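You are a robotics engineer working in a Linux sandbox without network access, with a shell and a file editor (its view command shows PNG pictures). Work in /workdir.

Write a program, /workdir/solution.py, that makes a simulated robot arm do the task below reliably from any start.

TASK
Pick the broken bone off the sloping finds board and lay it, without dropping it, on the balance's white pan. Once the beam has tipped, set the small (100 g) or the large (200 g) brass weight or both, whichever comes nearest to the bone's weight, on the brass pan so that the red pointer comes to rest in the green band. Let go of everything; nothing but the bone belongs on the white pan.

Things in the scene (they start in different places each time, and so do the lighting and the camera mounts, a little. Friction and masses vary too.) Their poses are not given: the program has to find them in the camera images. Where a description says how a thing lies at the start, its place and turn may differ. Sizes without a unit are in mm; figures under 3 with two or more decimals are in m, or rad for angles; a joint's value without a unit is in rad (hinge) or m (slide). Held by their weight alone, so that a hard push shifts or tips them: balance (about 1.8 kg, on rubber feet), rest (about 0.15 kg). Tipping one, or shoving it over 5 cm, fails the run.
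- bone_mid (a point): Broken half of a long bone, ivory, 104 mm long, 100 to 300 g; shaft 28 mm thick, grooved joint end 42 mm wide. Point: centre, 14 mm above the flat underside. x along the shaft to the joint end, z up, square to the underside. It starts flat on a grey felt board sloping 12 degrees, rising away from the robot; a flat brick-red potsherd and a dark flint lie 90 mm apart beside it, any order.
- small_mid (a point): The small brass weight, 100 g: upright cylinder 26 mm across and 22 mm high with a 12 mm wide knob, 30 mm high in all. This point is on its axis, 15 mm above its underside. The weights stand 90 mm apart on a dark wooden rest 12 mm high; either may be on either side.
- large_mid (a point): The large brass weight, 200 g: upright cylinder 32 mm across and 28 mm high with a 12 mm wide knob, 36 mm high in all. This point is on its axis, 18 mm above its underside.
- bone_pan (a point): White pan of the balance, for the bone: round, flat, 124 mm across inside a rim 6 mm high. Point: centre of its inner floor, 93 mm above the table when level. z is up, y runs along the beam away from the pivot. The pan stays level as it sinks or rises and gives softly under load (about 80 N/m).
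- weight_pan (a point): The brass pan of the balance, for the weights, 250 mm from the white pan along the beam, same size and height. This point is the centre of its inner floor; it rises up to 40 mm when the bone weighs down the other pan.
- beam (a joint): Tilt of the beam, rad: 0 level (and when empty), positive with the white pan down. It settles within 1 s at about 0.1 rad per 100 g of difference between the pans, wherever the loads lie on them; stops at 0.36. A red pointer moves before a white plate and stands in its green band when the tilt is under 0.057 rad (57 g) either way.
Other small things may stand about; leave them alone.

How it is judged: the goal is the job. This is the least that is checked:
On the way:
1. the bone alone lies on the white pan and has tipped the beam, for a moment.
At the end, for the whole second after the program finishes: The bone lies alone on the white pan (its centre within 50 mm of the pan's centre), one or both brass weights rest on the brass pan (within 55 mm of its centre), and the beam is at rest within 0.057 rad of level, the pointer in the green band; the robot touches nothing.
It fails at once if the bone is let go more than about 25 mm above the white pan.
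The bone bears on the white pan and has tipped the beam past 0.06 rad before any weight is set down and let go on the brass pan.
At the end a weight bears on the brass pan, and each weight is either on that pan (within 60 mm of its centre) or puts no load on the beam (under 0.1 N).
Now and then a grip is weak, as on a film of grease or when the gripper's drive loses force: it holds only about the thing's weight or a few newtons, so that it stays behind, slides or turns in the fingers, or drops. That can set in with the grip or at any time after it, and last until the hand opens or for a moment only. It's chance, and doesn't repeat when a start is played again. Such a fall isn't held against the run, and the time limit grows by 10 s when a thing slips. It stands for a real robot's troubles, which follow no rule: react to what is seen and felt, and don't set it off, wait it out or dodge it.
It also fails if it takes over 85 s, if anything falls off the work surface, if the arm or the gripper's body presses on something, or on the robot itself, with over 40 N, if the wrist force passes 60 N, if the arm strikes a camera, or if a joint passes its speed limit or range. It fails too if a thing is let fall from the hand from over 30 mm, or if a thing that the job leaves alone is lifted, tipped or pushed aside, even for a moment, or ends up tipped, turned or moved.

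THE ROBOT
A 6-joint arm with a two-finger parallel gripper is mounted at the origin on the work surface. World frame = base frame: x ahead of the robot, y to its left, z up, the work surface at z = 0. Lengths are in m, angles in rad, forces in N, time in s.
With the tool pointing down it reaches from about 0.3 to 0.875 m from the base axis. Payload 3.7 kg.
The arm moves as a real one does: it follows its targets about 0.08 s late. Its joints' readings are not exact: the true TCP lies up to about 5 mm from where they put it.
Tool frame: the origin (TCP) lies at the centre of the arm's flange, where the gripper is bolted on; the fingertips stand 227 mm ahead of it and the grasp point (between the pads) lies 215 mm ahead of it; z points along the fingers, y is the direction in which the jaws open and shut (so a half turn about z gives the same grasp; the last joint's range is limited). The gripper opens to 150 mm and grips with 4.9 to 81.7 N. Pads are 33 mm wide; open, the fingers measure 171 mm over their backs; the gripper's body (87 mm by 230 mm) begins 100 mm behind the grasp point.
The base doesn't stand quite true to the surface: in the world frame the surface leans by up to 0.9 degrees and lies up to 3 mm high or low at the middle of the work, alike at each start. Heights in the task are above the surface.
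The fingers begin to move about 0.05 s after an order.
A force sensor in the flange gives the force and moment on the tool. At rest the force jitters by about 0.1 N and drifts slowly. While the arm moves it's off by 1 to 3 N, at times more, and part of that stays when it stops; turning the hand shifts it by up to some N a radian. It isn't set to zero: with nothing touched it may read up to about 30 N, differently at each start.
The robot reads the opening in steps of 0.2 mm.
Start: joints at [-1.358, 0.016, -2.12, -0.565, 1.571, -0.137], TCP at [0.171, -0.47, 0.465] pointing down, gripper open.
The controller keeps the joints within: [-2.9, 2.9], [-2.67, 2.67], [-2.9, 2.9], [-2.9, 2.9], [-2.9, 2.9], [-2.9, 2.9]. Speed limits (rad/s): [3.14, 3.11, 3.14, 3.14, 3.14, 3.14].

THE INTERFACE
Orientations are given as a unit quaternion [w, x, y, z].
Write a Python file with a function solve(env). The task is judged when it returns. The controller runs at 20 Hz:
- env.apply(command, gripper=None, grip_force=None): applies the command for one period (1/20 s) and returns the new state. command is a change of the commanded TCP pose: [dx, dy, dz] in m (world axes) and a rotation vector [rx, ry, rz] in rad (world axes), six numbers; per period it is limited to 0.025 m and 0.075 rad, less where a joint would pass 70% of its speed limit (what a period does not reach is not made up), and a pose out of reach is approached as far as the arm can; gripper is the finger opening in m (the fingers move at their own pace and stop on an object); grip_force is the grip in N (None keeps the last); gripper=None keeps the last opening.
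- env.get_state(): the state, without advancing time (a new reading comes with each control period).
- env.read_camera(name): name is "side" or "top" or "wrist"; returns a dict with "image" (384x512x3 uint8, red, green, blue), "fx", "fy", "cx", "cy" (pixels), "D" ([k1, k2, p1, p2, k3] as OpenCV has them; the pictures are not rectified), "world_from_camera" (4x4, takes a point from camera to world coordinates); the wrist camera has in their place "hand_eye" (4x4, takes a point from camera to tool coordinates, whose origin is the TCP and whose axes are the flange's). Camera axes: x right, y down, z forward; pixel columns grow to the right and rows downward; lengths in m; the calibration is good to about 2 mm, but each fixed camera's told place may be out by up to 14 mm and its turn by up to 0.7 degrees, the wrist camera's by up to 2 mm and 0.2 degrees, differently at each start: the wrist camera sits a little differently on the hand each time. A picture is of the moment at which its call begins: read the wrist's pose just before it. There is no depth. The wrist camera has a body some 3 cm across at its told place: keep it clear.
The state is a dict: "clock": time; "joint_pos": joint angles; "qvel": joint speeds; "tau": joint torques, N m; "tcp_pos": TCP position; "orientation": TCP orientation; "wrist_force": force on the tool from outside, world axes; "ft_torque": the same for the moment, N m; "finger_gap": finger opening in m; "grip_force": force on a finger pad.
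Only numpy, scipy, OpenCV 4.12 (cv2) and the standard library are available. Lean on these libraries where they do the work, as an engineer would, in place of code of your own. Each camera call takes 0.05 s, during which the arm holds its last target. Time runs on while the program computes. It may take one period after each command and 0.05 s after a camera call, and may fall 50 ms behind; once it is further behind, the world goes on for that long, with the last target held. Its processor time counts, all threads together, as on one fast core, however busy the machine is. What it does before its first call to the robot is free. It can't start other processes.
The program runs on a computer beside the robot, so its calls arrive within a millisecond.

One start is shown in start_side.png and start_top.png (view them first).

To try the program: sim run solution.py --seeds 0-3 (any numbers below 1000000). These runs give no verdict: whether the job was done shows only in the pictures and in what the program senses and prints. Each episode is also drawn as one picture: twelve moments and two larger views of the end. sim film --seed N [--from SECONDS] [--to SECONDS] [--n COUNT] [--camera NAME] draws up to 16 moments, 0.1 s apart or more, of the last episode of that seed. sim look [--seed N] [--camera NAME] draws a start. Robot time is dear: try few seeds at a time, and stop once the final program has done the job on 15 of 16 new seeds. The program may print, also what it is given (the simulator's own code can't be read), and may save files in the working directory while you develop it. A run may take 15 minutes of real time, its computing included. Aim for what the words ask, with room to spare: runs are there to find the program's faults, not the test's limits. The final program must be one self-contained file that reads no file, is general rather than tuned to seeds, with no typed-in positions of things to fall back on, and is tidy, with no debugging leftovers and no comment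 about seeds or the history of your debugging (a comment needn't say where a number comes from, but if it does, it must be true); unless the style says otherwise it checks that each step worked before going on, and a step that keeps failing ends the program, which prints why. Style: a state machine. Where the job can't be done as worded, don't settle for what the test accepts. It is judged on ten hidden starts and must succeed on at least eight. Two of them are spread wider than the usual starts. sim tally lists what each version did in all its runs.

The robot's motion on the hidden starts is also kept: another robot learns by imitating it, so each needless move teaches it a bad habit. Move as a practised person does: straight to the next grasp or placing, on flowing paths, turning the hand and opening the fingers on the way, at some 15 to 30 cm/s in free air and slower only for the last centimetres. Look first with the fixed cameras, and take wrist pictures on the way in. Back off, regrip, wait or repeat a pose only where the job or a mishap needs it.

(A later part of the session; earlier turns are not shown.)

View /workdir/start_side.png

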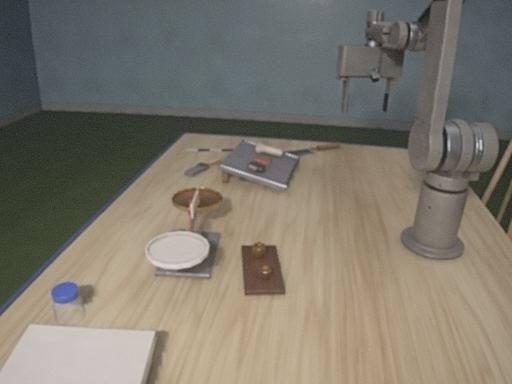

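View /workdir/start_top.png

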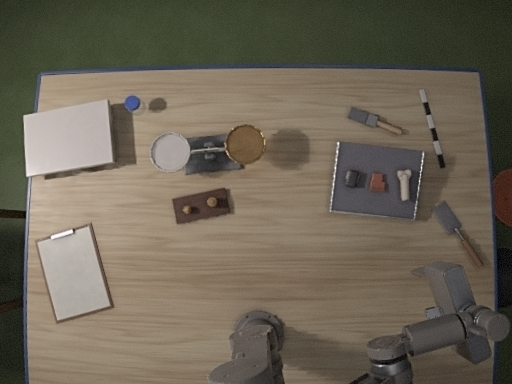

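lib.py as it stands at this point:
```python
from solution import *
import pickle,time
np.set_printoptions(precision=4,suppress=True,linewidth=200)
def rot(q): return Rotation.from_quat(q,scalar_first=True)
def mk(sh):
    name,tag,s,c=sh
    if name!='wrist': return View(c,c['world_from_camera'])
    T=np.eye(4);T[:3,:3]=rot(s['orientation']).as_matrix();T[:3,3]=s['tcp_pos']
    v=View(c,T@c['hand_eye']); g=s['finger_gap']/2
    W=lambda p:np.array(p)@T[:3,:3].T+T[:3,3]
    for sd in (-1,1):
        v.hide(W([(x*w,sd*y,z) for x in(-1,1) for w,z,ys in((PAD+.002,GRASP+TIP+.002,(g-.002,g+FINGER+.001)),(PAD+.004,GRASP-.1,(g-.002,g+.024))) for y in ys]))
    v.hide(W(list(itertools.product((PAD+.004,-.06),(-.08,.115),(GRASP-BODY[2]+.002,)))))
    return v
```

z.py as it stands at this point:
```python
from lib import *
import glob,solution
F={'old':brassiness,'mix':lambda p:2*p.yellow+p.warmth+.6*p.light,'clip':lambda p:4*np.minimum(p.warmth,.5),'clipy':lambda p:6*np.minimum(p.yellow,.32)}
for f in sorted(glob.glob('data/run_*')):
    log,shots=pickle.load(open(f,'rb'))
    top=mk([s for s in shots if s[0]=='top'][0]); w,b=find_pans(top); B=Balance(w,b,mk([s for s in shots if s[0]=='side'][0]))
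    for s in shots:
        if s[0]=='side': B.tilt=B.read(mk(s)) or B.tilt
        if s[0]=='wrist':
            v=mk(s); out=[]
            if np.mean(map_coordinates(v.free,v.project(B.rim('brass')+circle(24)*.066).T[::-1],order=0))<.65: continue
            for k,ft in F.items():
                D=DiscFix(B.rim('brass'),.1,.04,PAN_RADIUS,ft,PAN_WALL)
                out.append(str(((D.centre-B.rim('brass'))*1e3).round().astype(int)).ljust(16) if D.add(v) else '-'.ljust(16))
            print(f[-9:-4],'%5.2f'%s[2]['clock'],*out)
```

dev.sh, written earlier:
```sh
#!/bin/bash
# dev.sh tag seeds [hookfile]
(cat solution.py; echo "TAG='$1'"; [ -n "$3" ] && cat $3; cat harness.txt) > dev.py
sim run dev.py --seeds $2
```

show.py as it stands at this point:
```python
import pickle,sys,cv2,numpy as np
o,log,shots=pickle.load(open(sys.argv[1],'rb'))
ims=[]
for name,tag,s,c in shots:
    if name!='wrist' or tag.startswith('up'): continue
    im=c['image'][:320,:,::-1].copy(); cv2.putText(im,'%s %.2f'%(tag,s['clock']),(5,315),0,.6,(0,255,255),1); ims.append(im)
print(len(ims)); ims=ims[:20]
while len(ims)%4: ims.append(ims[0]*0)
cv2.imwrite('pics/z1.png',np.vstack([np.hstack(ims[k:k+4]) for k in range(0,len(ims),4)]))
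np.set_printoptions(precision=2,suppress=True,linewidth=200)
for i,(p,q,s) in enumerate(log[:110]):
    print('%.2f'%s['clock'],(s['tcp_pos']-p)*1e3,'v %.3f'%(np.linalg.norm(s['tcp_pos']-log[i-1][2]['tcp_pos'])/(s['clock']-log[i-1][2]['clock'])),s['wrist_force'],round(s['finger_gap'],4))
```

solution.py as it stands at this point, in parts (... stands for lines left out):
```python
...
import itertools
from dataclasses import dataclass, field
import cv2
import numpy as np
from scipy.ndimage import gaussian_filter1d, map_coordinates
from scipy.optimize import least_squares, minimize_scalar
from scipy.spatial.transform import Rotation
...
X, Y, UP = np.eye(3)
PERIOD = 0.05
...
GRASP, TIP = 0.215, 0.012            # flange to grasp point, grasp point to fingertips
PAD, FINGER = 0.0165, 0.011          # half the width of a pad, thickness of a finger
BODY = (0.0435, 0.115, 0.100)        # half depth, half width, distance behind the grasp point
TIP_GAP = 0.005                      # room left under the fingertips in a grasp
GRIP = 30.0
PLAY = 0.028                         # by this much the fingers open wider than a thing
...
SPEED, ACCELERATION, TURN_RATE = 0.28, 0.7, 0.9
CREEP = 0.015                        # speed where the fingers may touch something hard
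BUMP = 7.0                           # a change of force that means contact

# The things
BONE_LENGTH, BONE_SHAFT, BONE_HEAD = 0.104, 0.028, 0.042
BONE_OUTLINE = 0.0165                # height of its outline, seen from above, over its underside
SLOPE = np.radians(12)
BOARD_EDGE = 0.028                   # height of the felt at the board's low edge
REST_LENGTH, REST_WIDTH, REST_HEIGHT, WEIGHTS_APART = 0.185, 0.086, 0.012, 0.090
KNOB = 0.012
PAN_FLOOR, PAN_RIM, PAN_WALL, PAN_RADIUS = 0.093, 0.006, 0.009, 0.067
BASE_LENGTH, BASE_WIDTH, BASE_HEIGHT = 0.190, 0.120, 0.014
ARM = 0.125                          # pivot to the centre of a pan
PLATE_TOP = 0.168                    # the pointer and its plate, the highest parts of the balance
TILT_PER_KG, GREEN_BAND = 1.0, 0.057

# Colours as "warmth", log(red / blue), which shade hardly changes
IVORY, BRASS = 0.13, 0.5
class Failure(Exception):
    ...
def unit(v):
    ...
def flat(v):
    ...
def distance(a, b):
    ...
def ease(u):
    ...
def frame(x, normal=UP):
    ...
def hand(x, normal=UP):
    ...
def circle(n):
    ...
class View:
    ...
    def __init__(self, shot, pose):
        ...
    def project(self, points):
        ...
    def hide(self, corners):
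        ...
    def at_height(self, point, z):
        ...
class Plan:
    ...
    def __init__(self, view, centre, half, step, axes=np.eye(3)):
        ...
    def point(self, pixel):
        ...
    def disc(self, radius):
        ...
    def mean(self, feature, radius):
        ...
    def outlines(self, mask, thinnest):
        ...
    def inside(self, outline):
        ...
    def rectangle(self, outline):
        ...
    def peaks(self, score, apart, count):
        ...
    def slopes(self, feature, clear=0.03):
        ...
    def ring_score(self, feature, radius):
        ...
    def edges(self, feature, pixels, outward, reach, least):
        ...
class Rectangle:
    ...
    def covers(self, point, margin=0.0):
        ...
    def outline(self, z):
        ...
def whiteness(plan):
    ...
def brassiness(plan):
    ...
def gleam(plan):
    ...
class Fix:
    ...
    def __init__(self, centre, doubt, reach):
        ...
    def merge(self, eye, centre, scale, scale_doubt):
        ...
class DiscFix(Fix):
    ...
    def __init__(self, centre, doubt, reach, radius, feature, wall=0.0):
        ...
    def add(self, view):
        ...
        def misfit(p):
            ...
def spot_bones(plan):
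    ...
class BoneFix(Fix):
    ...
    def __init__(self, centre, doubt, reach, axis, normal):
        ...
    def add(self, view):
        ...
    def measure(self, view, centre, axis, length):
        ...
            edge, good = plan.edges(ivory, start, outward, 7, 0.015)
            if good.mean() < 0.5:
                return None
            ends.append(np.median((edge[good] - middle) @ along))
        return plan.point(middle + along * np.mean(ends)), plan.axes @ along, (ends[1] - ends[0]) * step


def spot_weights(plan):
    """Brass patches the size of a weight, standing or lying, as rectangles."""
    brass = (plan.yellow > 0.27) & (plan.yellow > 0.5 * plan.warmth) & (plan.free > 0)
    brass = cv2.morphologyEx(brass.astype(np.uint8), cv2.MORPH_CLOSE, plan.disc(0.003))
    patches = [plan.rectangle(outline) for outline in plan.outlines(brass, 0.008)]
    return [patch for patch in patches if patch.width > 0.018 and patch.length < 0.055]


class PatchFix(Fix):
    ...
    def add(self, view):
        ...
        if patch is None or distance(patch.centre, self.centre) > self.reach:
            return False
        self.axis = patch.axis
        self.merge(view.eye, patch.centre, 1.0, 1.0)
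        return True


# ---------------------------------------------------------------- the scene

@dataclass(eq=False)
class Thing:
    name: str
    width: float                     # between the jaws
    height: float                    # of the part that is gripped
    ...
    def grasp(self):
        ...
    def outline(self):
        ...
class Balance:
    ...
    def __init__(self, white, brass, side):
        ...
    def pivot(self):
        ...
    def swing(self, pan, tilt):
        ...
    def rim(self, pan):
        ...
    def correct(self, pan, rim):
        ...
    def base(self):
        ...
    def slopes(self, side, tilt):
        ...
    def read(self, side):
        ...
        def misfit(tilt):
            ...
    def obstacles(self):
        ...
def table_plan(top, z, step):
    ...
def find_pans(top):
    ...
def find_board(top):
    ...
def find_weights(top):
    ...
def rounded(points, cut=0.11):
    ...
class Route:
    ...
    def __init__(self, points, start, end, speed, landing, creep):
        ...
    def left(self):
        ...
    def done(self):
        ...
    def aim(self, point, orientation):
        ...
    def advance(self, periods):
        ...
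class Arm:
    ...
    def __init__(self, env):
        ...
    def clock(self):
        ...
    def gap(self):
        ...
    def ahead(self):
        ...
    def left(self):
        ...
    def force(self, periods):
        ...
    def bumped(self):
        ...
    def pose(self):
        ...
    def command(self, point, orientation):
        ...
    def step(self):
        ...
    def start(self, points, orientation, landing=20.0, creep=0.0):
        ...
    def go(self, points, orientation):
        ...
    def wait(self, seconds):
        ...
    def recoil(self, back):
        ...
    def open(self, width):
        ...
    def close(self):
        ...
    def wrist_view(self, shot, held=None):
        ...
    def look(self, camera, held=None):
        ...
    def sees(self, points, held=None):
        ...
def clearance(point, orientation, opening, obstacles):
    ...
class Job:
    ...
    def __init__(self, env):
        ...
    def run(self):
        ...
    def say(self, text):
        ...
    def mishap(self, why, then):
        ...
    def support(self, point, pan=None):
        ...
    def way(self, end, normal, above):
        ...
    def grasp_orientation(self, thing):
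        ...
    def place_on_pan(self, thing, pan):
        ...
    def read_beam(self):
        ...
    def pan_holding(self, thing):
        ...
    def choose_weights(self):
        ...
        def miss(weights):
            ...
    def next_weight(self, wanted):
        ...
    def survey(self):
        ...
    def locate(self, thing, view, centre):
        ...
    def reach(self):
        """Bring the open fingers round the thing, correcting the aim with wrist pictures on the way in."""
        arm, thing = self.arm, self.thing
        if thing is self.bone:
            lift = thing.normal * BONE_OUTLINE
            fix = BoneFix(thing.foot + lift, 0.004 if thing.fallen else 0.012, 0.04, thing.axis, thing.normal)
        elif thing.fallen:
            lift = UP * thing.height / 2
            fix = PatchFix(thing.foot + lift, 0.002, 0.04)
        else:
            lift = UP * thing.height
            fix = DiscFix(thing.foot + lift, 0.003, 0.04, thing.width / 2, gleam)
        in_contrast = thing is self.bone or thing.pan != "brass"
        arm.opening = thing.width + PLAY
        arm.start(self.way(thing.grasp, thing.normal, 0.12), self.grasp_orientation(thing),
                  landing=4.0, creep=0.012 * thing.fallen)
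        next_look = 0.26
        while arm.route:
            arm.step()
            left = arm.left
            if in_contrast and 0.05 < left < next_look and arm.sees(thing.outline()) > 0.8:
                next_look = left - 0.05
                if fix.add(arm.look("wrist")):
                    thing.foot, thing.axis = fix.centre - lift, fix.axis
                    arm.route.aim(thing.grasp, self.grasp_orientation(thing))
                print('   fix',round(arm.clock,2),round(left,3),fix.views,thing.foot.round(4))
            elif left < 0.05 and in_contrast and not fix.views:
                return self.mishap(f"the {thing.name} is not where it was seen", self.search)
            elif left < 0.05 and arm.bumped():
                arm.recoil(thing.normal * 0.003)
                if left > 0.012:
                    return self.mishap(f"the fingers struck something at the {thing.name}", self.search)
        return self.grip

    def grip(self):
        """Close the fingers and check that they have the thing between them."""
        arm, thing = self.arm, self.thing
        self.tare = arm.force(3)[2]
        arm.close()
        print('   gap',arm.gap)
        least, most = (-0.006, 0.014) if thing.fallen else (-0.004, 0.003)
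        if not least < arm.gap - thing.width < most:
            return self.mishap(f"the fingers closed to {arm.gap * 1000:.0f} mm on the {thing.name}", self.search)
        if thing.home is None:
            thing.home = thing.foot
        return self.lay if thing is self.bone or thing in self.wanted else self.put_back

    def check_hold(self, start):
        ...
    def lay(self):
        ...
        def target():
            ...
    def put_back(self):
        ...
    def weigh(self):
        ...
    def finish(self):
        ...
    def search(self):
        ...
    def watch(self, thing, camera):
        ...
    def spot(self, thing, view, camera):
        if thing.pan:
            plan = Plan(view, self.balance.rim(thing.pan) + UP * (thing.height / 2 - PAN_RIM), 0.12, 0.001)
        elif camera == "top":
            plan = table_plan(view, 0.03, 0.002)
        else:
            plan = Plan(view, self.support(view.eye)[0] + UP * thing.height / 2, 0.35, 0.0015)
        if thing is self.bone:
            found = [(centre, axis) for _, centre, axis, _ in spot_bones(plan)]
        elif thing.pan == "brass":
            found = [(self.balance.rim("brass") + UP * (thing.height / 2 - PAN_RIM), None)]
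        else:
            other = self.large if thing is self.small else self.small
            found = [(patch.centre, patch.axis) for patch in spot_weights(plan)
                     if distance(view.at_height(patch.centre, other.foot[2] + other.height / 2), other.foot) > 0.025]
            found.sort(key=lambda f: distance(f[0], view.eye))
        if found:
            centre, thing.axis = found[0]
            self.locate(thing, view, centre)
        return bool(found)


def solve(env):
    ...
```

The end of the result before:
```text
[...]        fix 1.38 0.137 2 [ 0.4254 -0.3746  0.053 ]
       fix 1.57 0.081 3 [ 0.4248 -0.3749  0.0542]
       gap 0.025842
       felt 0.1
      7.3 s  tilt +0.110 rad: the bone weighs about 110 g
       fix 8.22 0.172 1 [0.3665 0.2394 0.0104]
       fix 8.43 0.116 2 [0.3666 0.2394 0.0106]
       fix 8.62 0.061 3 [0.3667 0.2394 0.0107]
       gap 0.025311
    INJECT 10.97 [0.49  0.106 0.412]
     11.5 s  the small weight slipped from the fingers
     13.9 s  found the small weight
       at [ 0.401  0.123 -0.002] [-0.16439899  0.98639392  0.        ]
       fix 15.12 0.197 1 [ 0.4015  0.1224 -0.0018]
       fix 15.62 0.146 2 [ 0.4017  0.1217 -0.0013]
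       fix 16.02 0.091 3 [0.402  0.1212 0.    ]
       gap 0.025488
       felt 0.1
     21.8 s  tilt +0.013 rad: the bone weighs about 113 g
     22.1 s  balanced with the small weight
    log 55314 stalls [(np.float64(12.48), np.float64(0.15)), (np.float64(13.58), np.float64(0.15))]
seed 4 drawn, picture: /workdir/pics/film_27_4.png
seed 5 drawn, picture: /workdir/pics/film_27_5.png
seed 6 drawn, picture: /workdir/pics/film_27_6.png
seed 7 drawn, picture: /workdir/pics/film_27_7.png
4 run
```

```bash
cd /workdir; cat > ws.py <<'E'
from lib import *
import sys
# ws.py file t0 t1 n ... : crops of wrist shots
rows=[]
for f,t0,t1 in zip(*[iter(sys.argv[1:])]*3):
    log,shots=pickle.load(open('data/run_%s.pkl'%f,'rb'))
    S=[s for s in shots if s[0]=='wrist' and float(t0)<=s[2]['clock']<=float(t1)]
    S=[S[int(i)] for i in np.linspace(0,len(S)-1,3).round()]
    ims=[]
    for s in S:
        i=s[3]['image'][:310,:,::-1].copy(); cv2.putText(i,'%s %.2f'%(f,s[2]['clock']),(5,305),0,.6,(0,255,255),1); ims.append(i)
    ims.append(cv2.resize(shots[-1][3]['image'][150:305,100:356,::-1],(512,310),interpolation=cv2.INTER_CUBIC))
    rows.append(np.hstack(ims))
cv2.imwrite('pics/z1.png',np.vstack(rows))
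E
python3 ws.py w_63279 11.5 18 w_74650 12 14 w_98311 11 13.5 w_55314 12 16.5
```

View /workdir/pics/z1.png

View /workdir/pics/film_27_4.png

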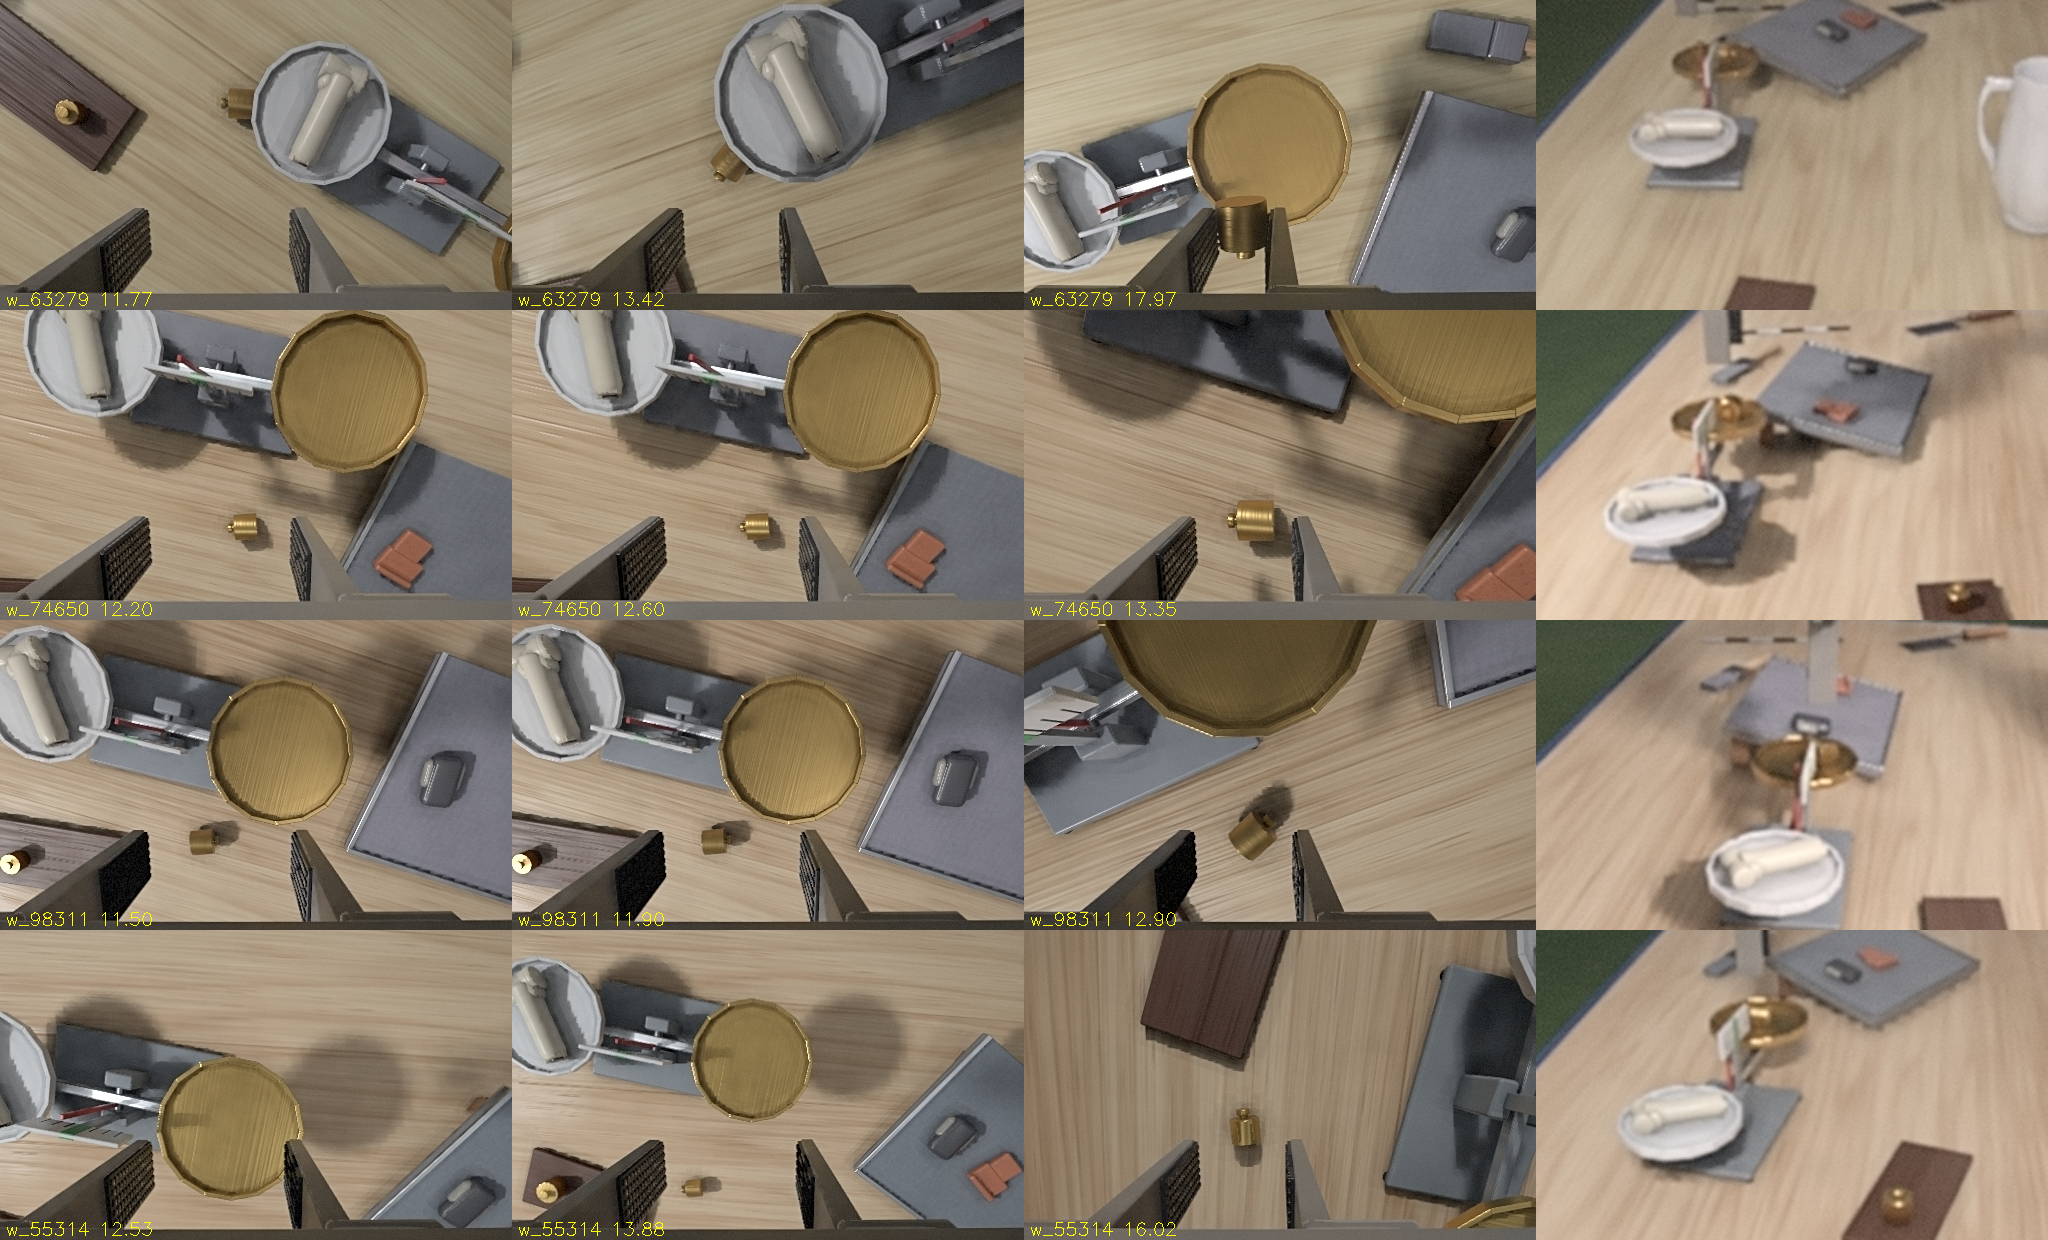

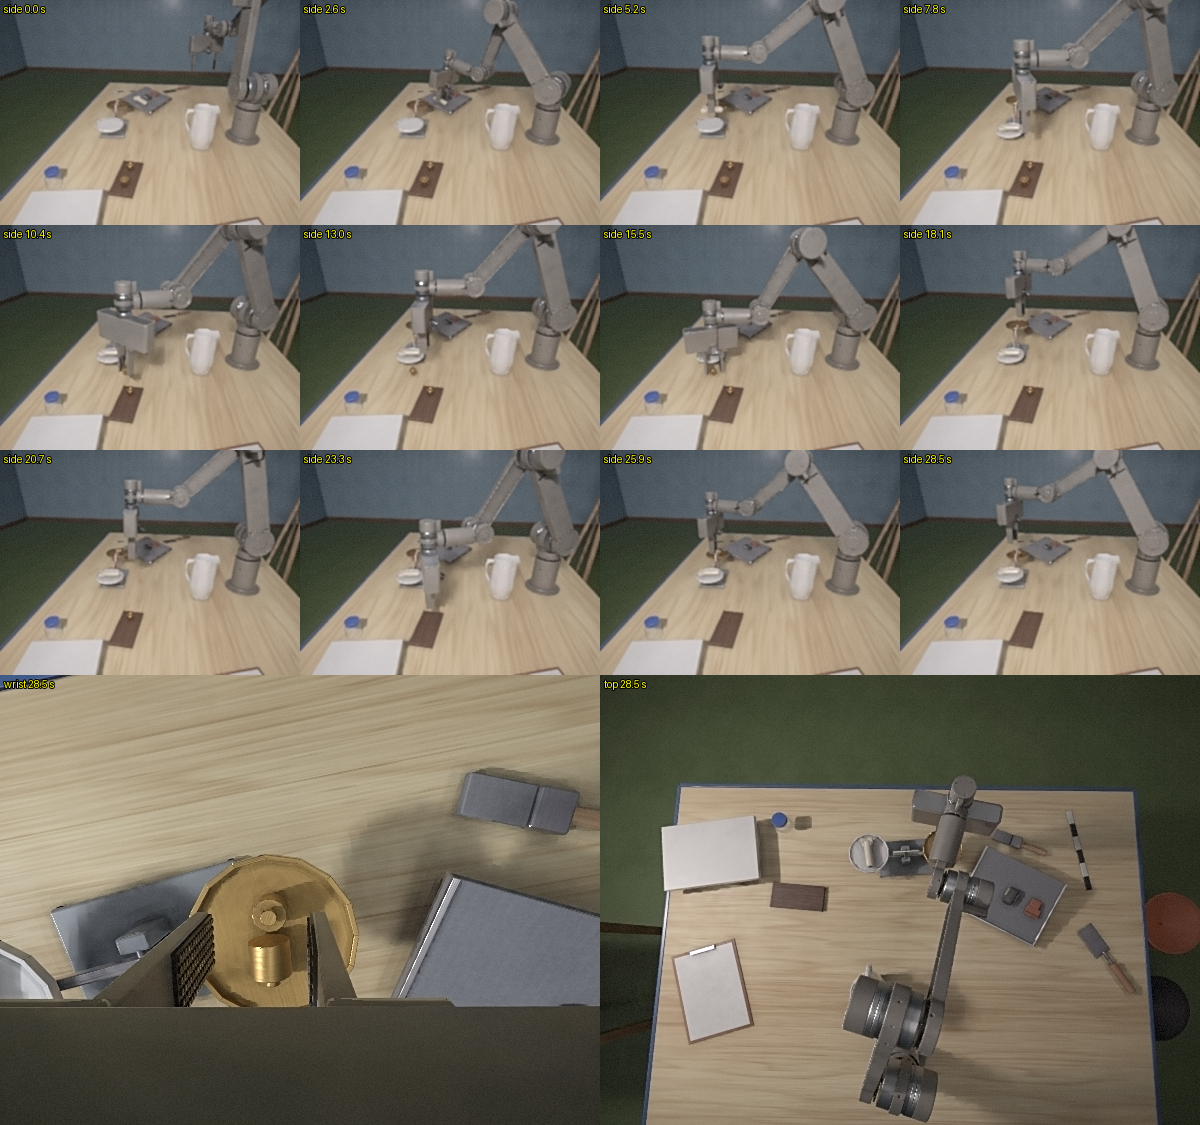

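```bash
cd /workdir; python3 - <<'E'
s=open('solution.py').read()
def rep(a,b,n=1):
    global s
    assert s.count(a)>=1,a
    s=s.replace(a,b)
a=s.index("def spot_weights"); b=s.index("# ---------------------------------------------------------------- the scene")
s=s[:a]+'''def spot_weights(plan, weight):
    """Brass patches the size of a weight, as (centre, axis); the axis is None if it stands."""
    brass = (plan.yellow > 0.27) & (plan.yellow > 0.5 * plan.warmth) & (plan.free > 0)
    brass = cv2.morphologyEx(brass.astype(np.uint8), cv2.MORPH_CLOSE, plan.disc(0.002))
    axes, found = circle(48), []
    for outline in plan.outlines(brass, 0.004):
        patch = plan.rectangle(outline)
        if patch.width < 0.018 or patch.length > 0.055 or cv2.contourArea(outline) * plan.step ** 2 < 0.0003:
            continue
        points = plan.point(cv2.findNonZero(plan.inside(outline))[:, 0])
        offsets = points - points.mean(0)
        side = weight.width * weight.height + KNOB * KNOB_HEIGHT
        offsets *= np.sqrt(side / len(points)) / plan.step
        u = offsets @ axes.T + KNOB * KNOB_HEIGHT / side * (weight.height + KNOB_HEIGHT) / 2
        v = np.abs(offsets @ np.cross(UP, axes).T)
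        lying = np.mean((np.abs(u) < weight.height / 2) & (v < weight.width / 2)
                        | (u > 0) & (u < weight.height / 2 + KNOB_HEIGHT) & (v < KNOB / 2), axis=0)
        standing = np.mean(np.pi * np.sum(offsets ** 2, axis=1) < side)
        spot_weights.dbg=(round(lying.max(),3),round(standing,3))
        found.append((points.mean(0), axes[lying.argmax()] if lying.max() > standing - 0.02 else None))
    return found


class PatchFix(Fix):
    """The centre of a weight that has fallen, and its axis if it lies."""

    def __init__(self, centre, doubt, reach, weight):
        super().__init__(centre, doubt, reach)
        self.weight = weight

    def add(self, view):
        for centre, axis in spot_weights(Plan(view, self.centre, self.reach + 0.04, 0.001), self.weight):
            if distance(centre, self.centre) < self.reach:
                self.axis = axis
                self.merge(view.eye, centre, 1.0, 1.0)
                return True
        return False


'''+s[b:]
rep("KNOB = 0.012\n","KNOB, KNOB_HEIGHT = 0.012, 0.008\n")
rep("PatchFix(thing.foot + lift, 0.002, 0.04)","PatchFix(thing.foot + lift, 0.002, 0.03, thing)")
rep('''[(patch.centre, patch.axis) for patch in spot_weights(plan)
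                     if distance(view.at_height(patch.centre,''','''[(centre, axis) for centre, axis in spot_weights(plan, thing)
                     if distance(view.at_height(centre,''')
rep("(-0.004, 0.003)","(-0.005, 0.003)")
open('solution.py','w').write(s)
E
cat > z.py <<'E'
from lib import *
L=Thing('l',.032,.028);Sm=Thing('s',.026,.022)
ims=[]
for f,t0,t1,p,w in (('w_63279',11.5,15,(.635,.195,.014),L),('w_74650',12,14,(.507,.079,.014),L),('w_98311',11,13.5,(.39,.147,.014),L),('w_55314',13,16.5,(.402,.121,.011),Sm),('w_55314',8,9,(.3667,.2394,.022),Sm),('w_63279',7.5,9,(.533,.424,.022),L),('w_98311',7.5,9,(.314,.285,.026),L)):
    log,shots=pickle.load(open('data/run_%s.pkl'%f,'rb'))
    for s in shots:
        if s[0]=='wrist' and t0<s[2]['clock']<t1:
            P=Plan(mk(s),np.array(p),.04,.001); r=spot_weights(P,w)
            im=cv2.resize(np.clip(np.exp(np.dstack([P.light-P.yellow,P.light,P.light-P.yellow+P.warmth])),0,255).astype(np.uint8),None,fx=3,fy=3)
            for c,a in r:
                q=lambda x:tuple((((x-P.origin)[:2]/.001)*3+1).astype(int))
                cv2.circle(im,q(c),3,(0,0,255),-1)
                if a is not None: cv2.line(im,q(c),q(c+a*.03),(255,0,0),2)
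                cv2.putText(im,'%.3f %.3f'%spot_weights.dbg,(3,15),0,.5,(0,255,255))
            ims.append(im)
while len(ims)%8: ims.append(ims[0]*0)
cv2.imwrite('pics/z1.png',np.vstack([np.hstack(ims[k:k+8]) for k in range(0,len(ims),8)]))
E
python3 z.py
(cat h_drop.py; echo "WHICH=1;DELAY=(0.3,2.3);STEPS=3;OPEN=.012") > h1.py;  ./dev.sh b 8-11 h1.py | grep -v "  pan \|tilt [0-9]\|felt"
```

View /workdir/pics/z1.png

```text
seed 8: ran (7.73 s, 0.08 s of it while the program computed)
  peaks (forces smoothed over 0.04 s; joint_speed as a share of its limit): {'wrist_N': 2.55, 'joint_speed': 0.33}
  printed:
       fix 1.28 0.257 1 [ 0.4904 -0.271   0.0455]
       fix 1.58 0.204 2 [ 0.4883 -0.2726  0.0485]
       fix 1.88 0.145 3 [ 0.4867 -0.2742  0.0521]
       fix 2.08 0.091 4 [ 0.4859 -0.2749  0.0541]
       gap 0.025842
    INJECT 4.68 [ 0.458 -0.043  0.388]
      5.1 s  the bone slipped from the fingers
      6.3 s  found the bone
       at [0.467 0.108 0.   ] [0.5908194  0.80680384 0.        ]
    Stopped: the bone lies where the hand cannot get at it
    log 96523 stalls [(np.float64(5.98), np.float64(0.15))]
seed 9: ran (21.75 s, 0.05 s of it while the program computed)
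  peaks (forces smoothed over 0.04 s; joint_speed as a share of its limit): {'wrist_N': 4.43, 'joint_speed': 0.58}
  printed:
       fix 1.25 0.255 1 [ 0.4463 -0.2934  0.0465]
       fix 1.65 0.202 2 [ 0.4452 -0.2946  0.0485]
       fix 2.0 0.152 3 [ 0.4442 -0.2957  0.0512]
       fix 2.3 0.089 4 [ 0.4435 -0.2965  0.0536]
       gap 0.025842
    INJECT 5.1 [ 0.44  -0.01   0.396]
      5.5 s  the bone slipped from the fingers
      7.9 s  found the bone
       at [0.425 0.044 0.   ] [0.88414706 0.46720872 0.        ]
       fix 8.65 0.166 0 [0.4245 0.044  0.    ]
       fix 8.85 0.11 1 [ 0.4254  0.0434 -0.0011]
       fix 9.05 0.058 2 [ 0.4252  0.0433 -0.0017]
       gap 0.025842
     13.9 s  tilt +0.198 rad: the bone weighs about 198 g
       fix 14.75 0.223 0 [0.3542 0.3754 0.0127]
       fix 15.15 0.111 1 [0.3361 0.3689 0.0129]
       fix 15.35 0.059 2 [0.3365 0.3688 0.0135]
       gap 0.031328999999999996
     20.3 s  tilt +0.006 rad: the bone weighs about 206 g
     20.3 s  balanced with the large weight
    log 80201 stalls [(np.float64(6.45), np.float64(0.15)), (np.float64(7.6), np.float64(0.15))]
seed 10: ran (28.14 s, 0.09 s of it while the program computed)
  peaks (forces smoothed over 0.04 s; joint_speed as a share of its limit): {'wrist_N': 4.5, 'joint_speed': 0.41}
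  printed:
       fix 1.09 0.249 1 [ 0.4955 -0.3798  0.0456]
       fix 1.34 0.188 2 [ 0.4925 -0.3811  0.0502]
       fix 1.54 0.133 3 [ 0.4912 -0.3815  0.0526]
       fix 1.74 0.077 4 [ 0.4906 -0.3817  0.0541]
       gap 0.025842
    INJECT 4.29 [ 0.492 -0.126  0.365]
      4.7 s  the bone slipped from the fingers
      7.1 s  found the bone
       at [ 0.533 -0.077  0.   ] [ 0.99873409 -0.05030127  0.        ]
       fix 7.54 0.255 1 [ 0.533  -0.0777 -0.0031]
       fix 7.74 0.2 1 [ 0.533  -0.0777 -0.0031]
       fix 7.94 0.144 2 [ 0.5325 -0.078  -0.0044]
       fix 8.14 0.088 3 [ 0.5322 -0.0781 -0.0043]
       gap 0.025842
     13.7 s  tilt +0.262 rad: the bone weighs about 262 g
       fix 14.49 0.117 1 [0.3866 0.2931 0.0109]
       fix 14.69 0.062 2 [0.3867 0.2931 0.011 ]
       gap 0.031506
     19.3 s  tilt +0.078 rad: the bone weighs about 278 g
       fix 20.74 0.249 1 [0.3638 0.3798 0.0109]
       fix 20.94 0.193 2 [0.3639 0.3796 0.0112]
       fix 21.14 0.137 3 [0.3639 0.3796 0.0113]
       fix 21.34 0.082 4 [0.3639 0.3797 0.011 ]
       gap 0.025134
     26.4 s  tilt -0.019 rad: the bone weighs about 281 g
     26.7 s  balanced with the large weight and the small weight
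    log 02197 stalls [(np.float64(5.59), np.float64(0.15)), (np.float64(6.79), np.float64(0.15))]
seed 11: ran (21.16 s, 0.06 s of it while the program computed)
  peaks (forces smoothed over 0.04 s; joint_speed as a share of its limit): {'wrist_N': 3.25, 'joint_speed': 0.48}
  printed:
       fix 0.81 0.255 1 [ 0.4583 -0.468   0.049 ]
       fix 1.06 0.198 2 [ 0.4562 -0.4687  0.052 ]
       fix 1.31 0.14 3 [ 0.4548 -0.4698  0.0549]
       fix 1.51 0.085 4 [ 0.4539 -0.4709  0.0571]
       gap 0.025842
    INJECT 4.86 [ 0.456 -0.017  0.397]
      5.3 s  the bone slipped from the fingers
      7.7 s  found the bone
       at [0.473 0.066 0.   ] [0.95024939 0.31149011 0.        ]
       fix 8.06 0.256 1 [ 0.4744  0.0649 -0.0025]
       fix 8.26 0.204 2 [ 0.4743  0.0647 -0.0046]
       fix 8.46 0.148 3 [ 0.4742  0.0646 -0.0056]
       fix 8.66 0.092 4 [ 0.4741  0.0646 -0.0056]
       gap 0.025842
     13.9 s  tilt +0.135 rad: the bone weighs about 135 g
       fix 14.71 0.108 1 [0.4035 0.3203 0.0113]
       fix 14.91 0.055 2 [0.4048 0.3203 0.012 ]
       gap 0.025134
     19.5 s  tilt +0.034 rad: the bone weighs about 134 g
     19.8 s  balanced with the small weight
    log 67390 stalls [(np.float64(6.21), np.float64(0.15)), (np.float64(7.36), np.float64(0.15))]
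seed 8 drawn, picture: /workdir/pics/film_31_8.png
seed 9 drawn, picture: /workdir/pics/film_31_9.png
seed 10 drawn, picture: /workdir/pics/film_31_10.png
seed 11 drawn, picture: /workdir/pics/film_31_11.png
4 run
```

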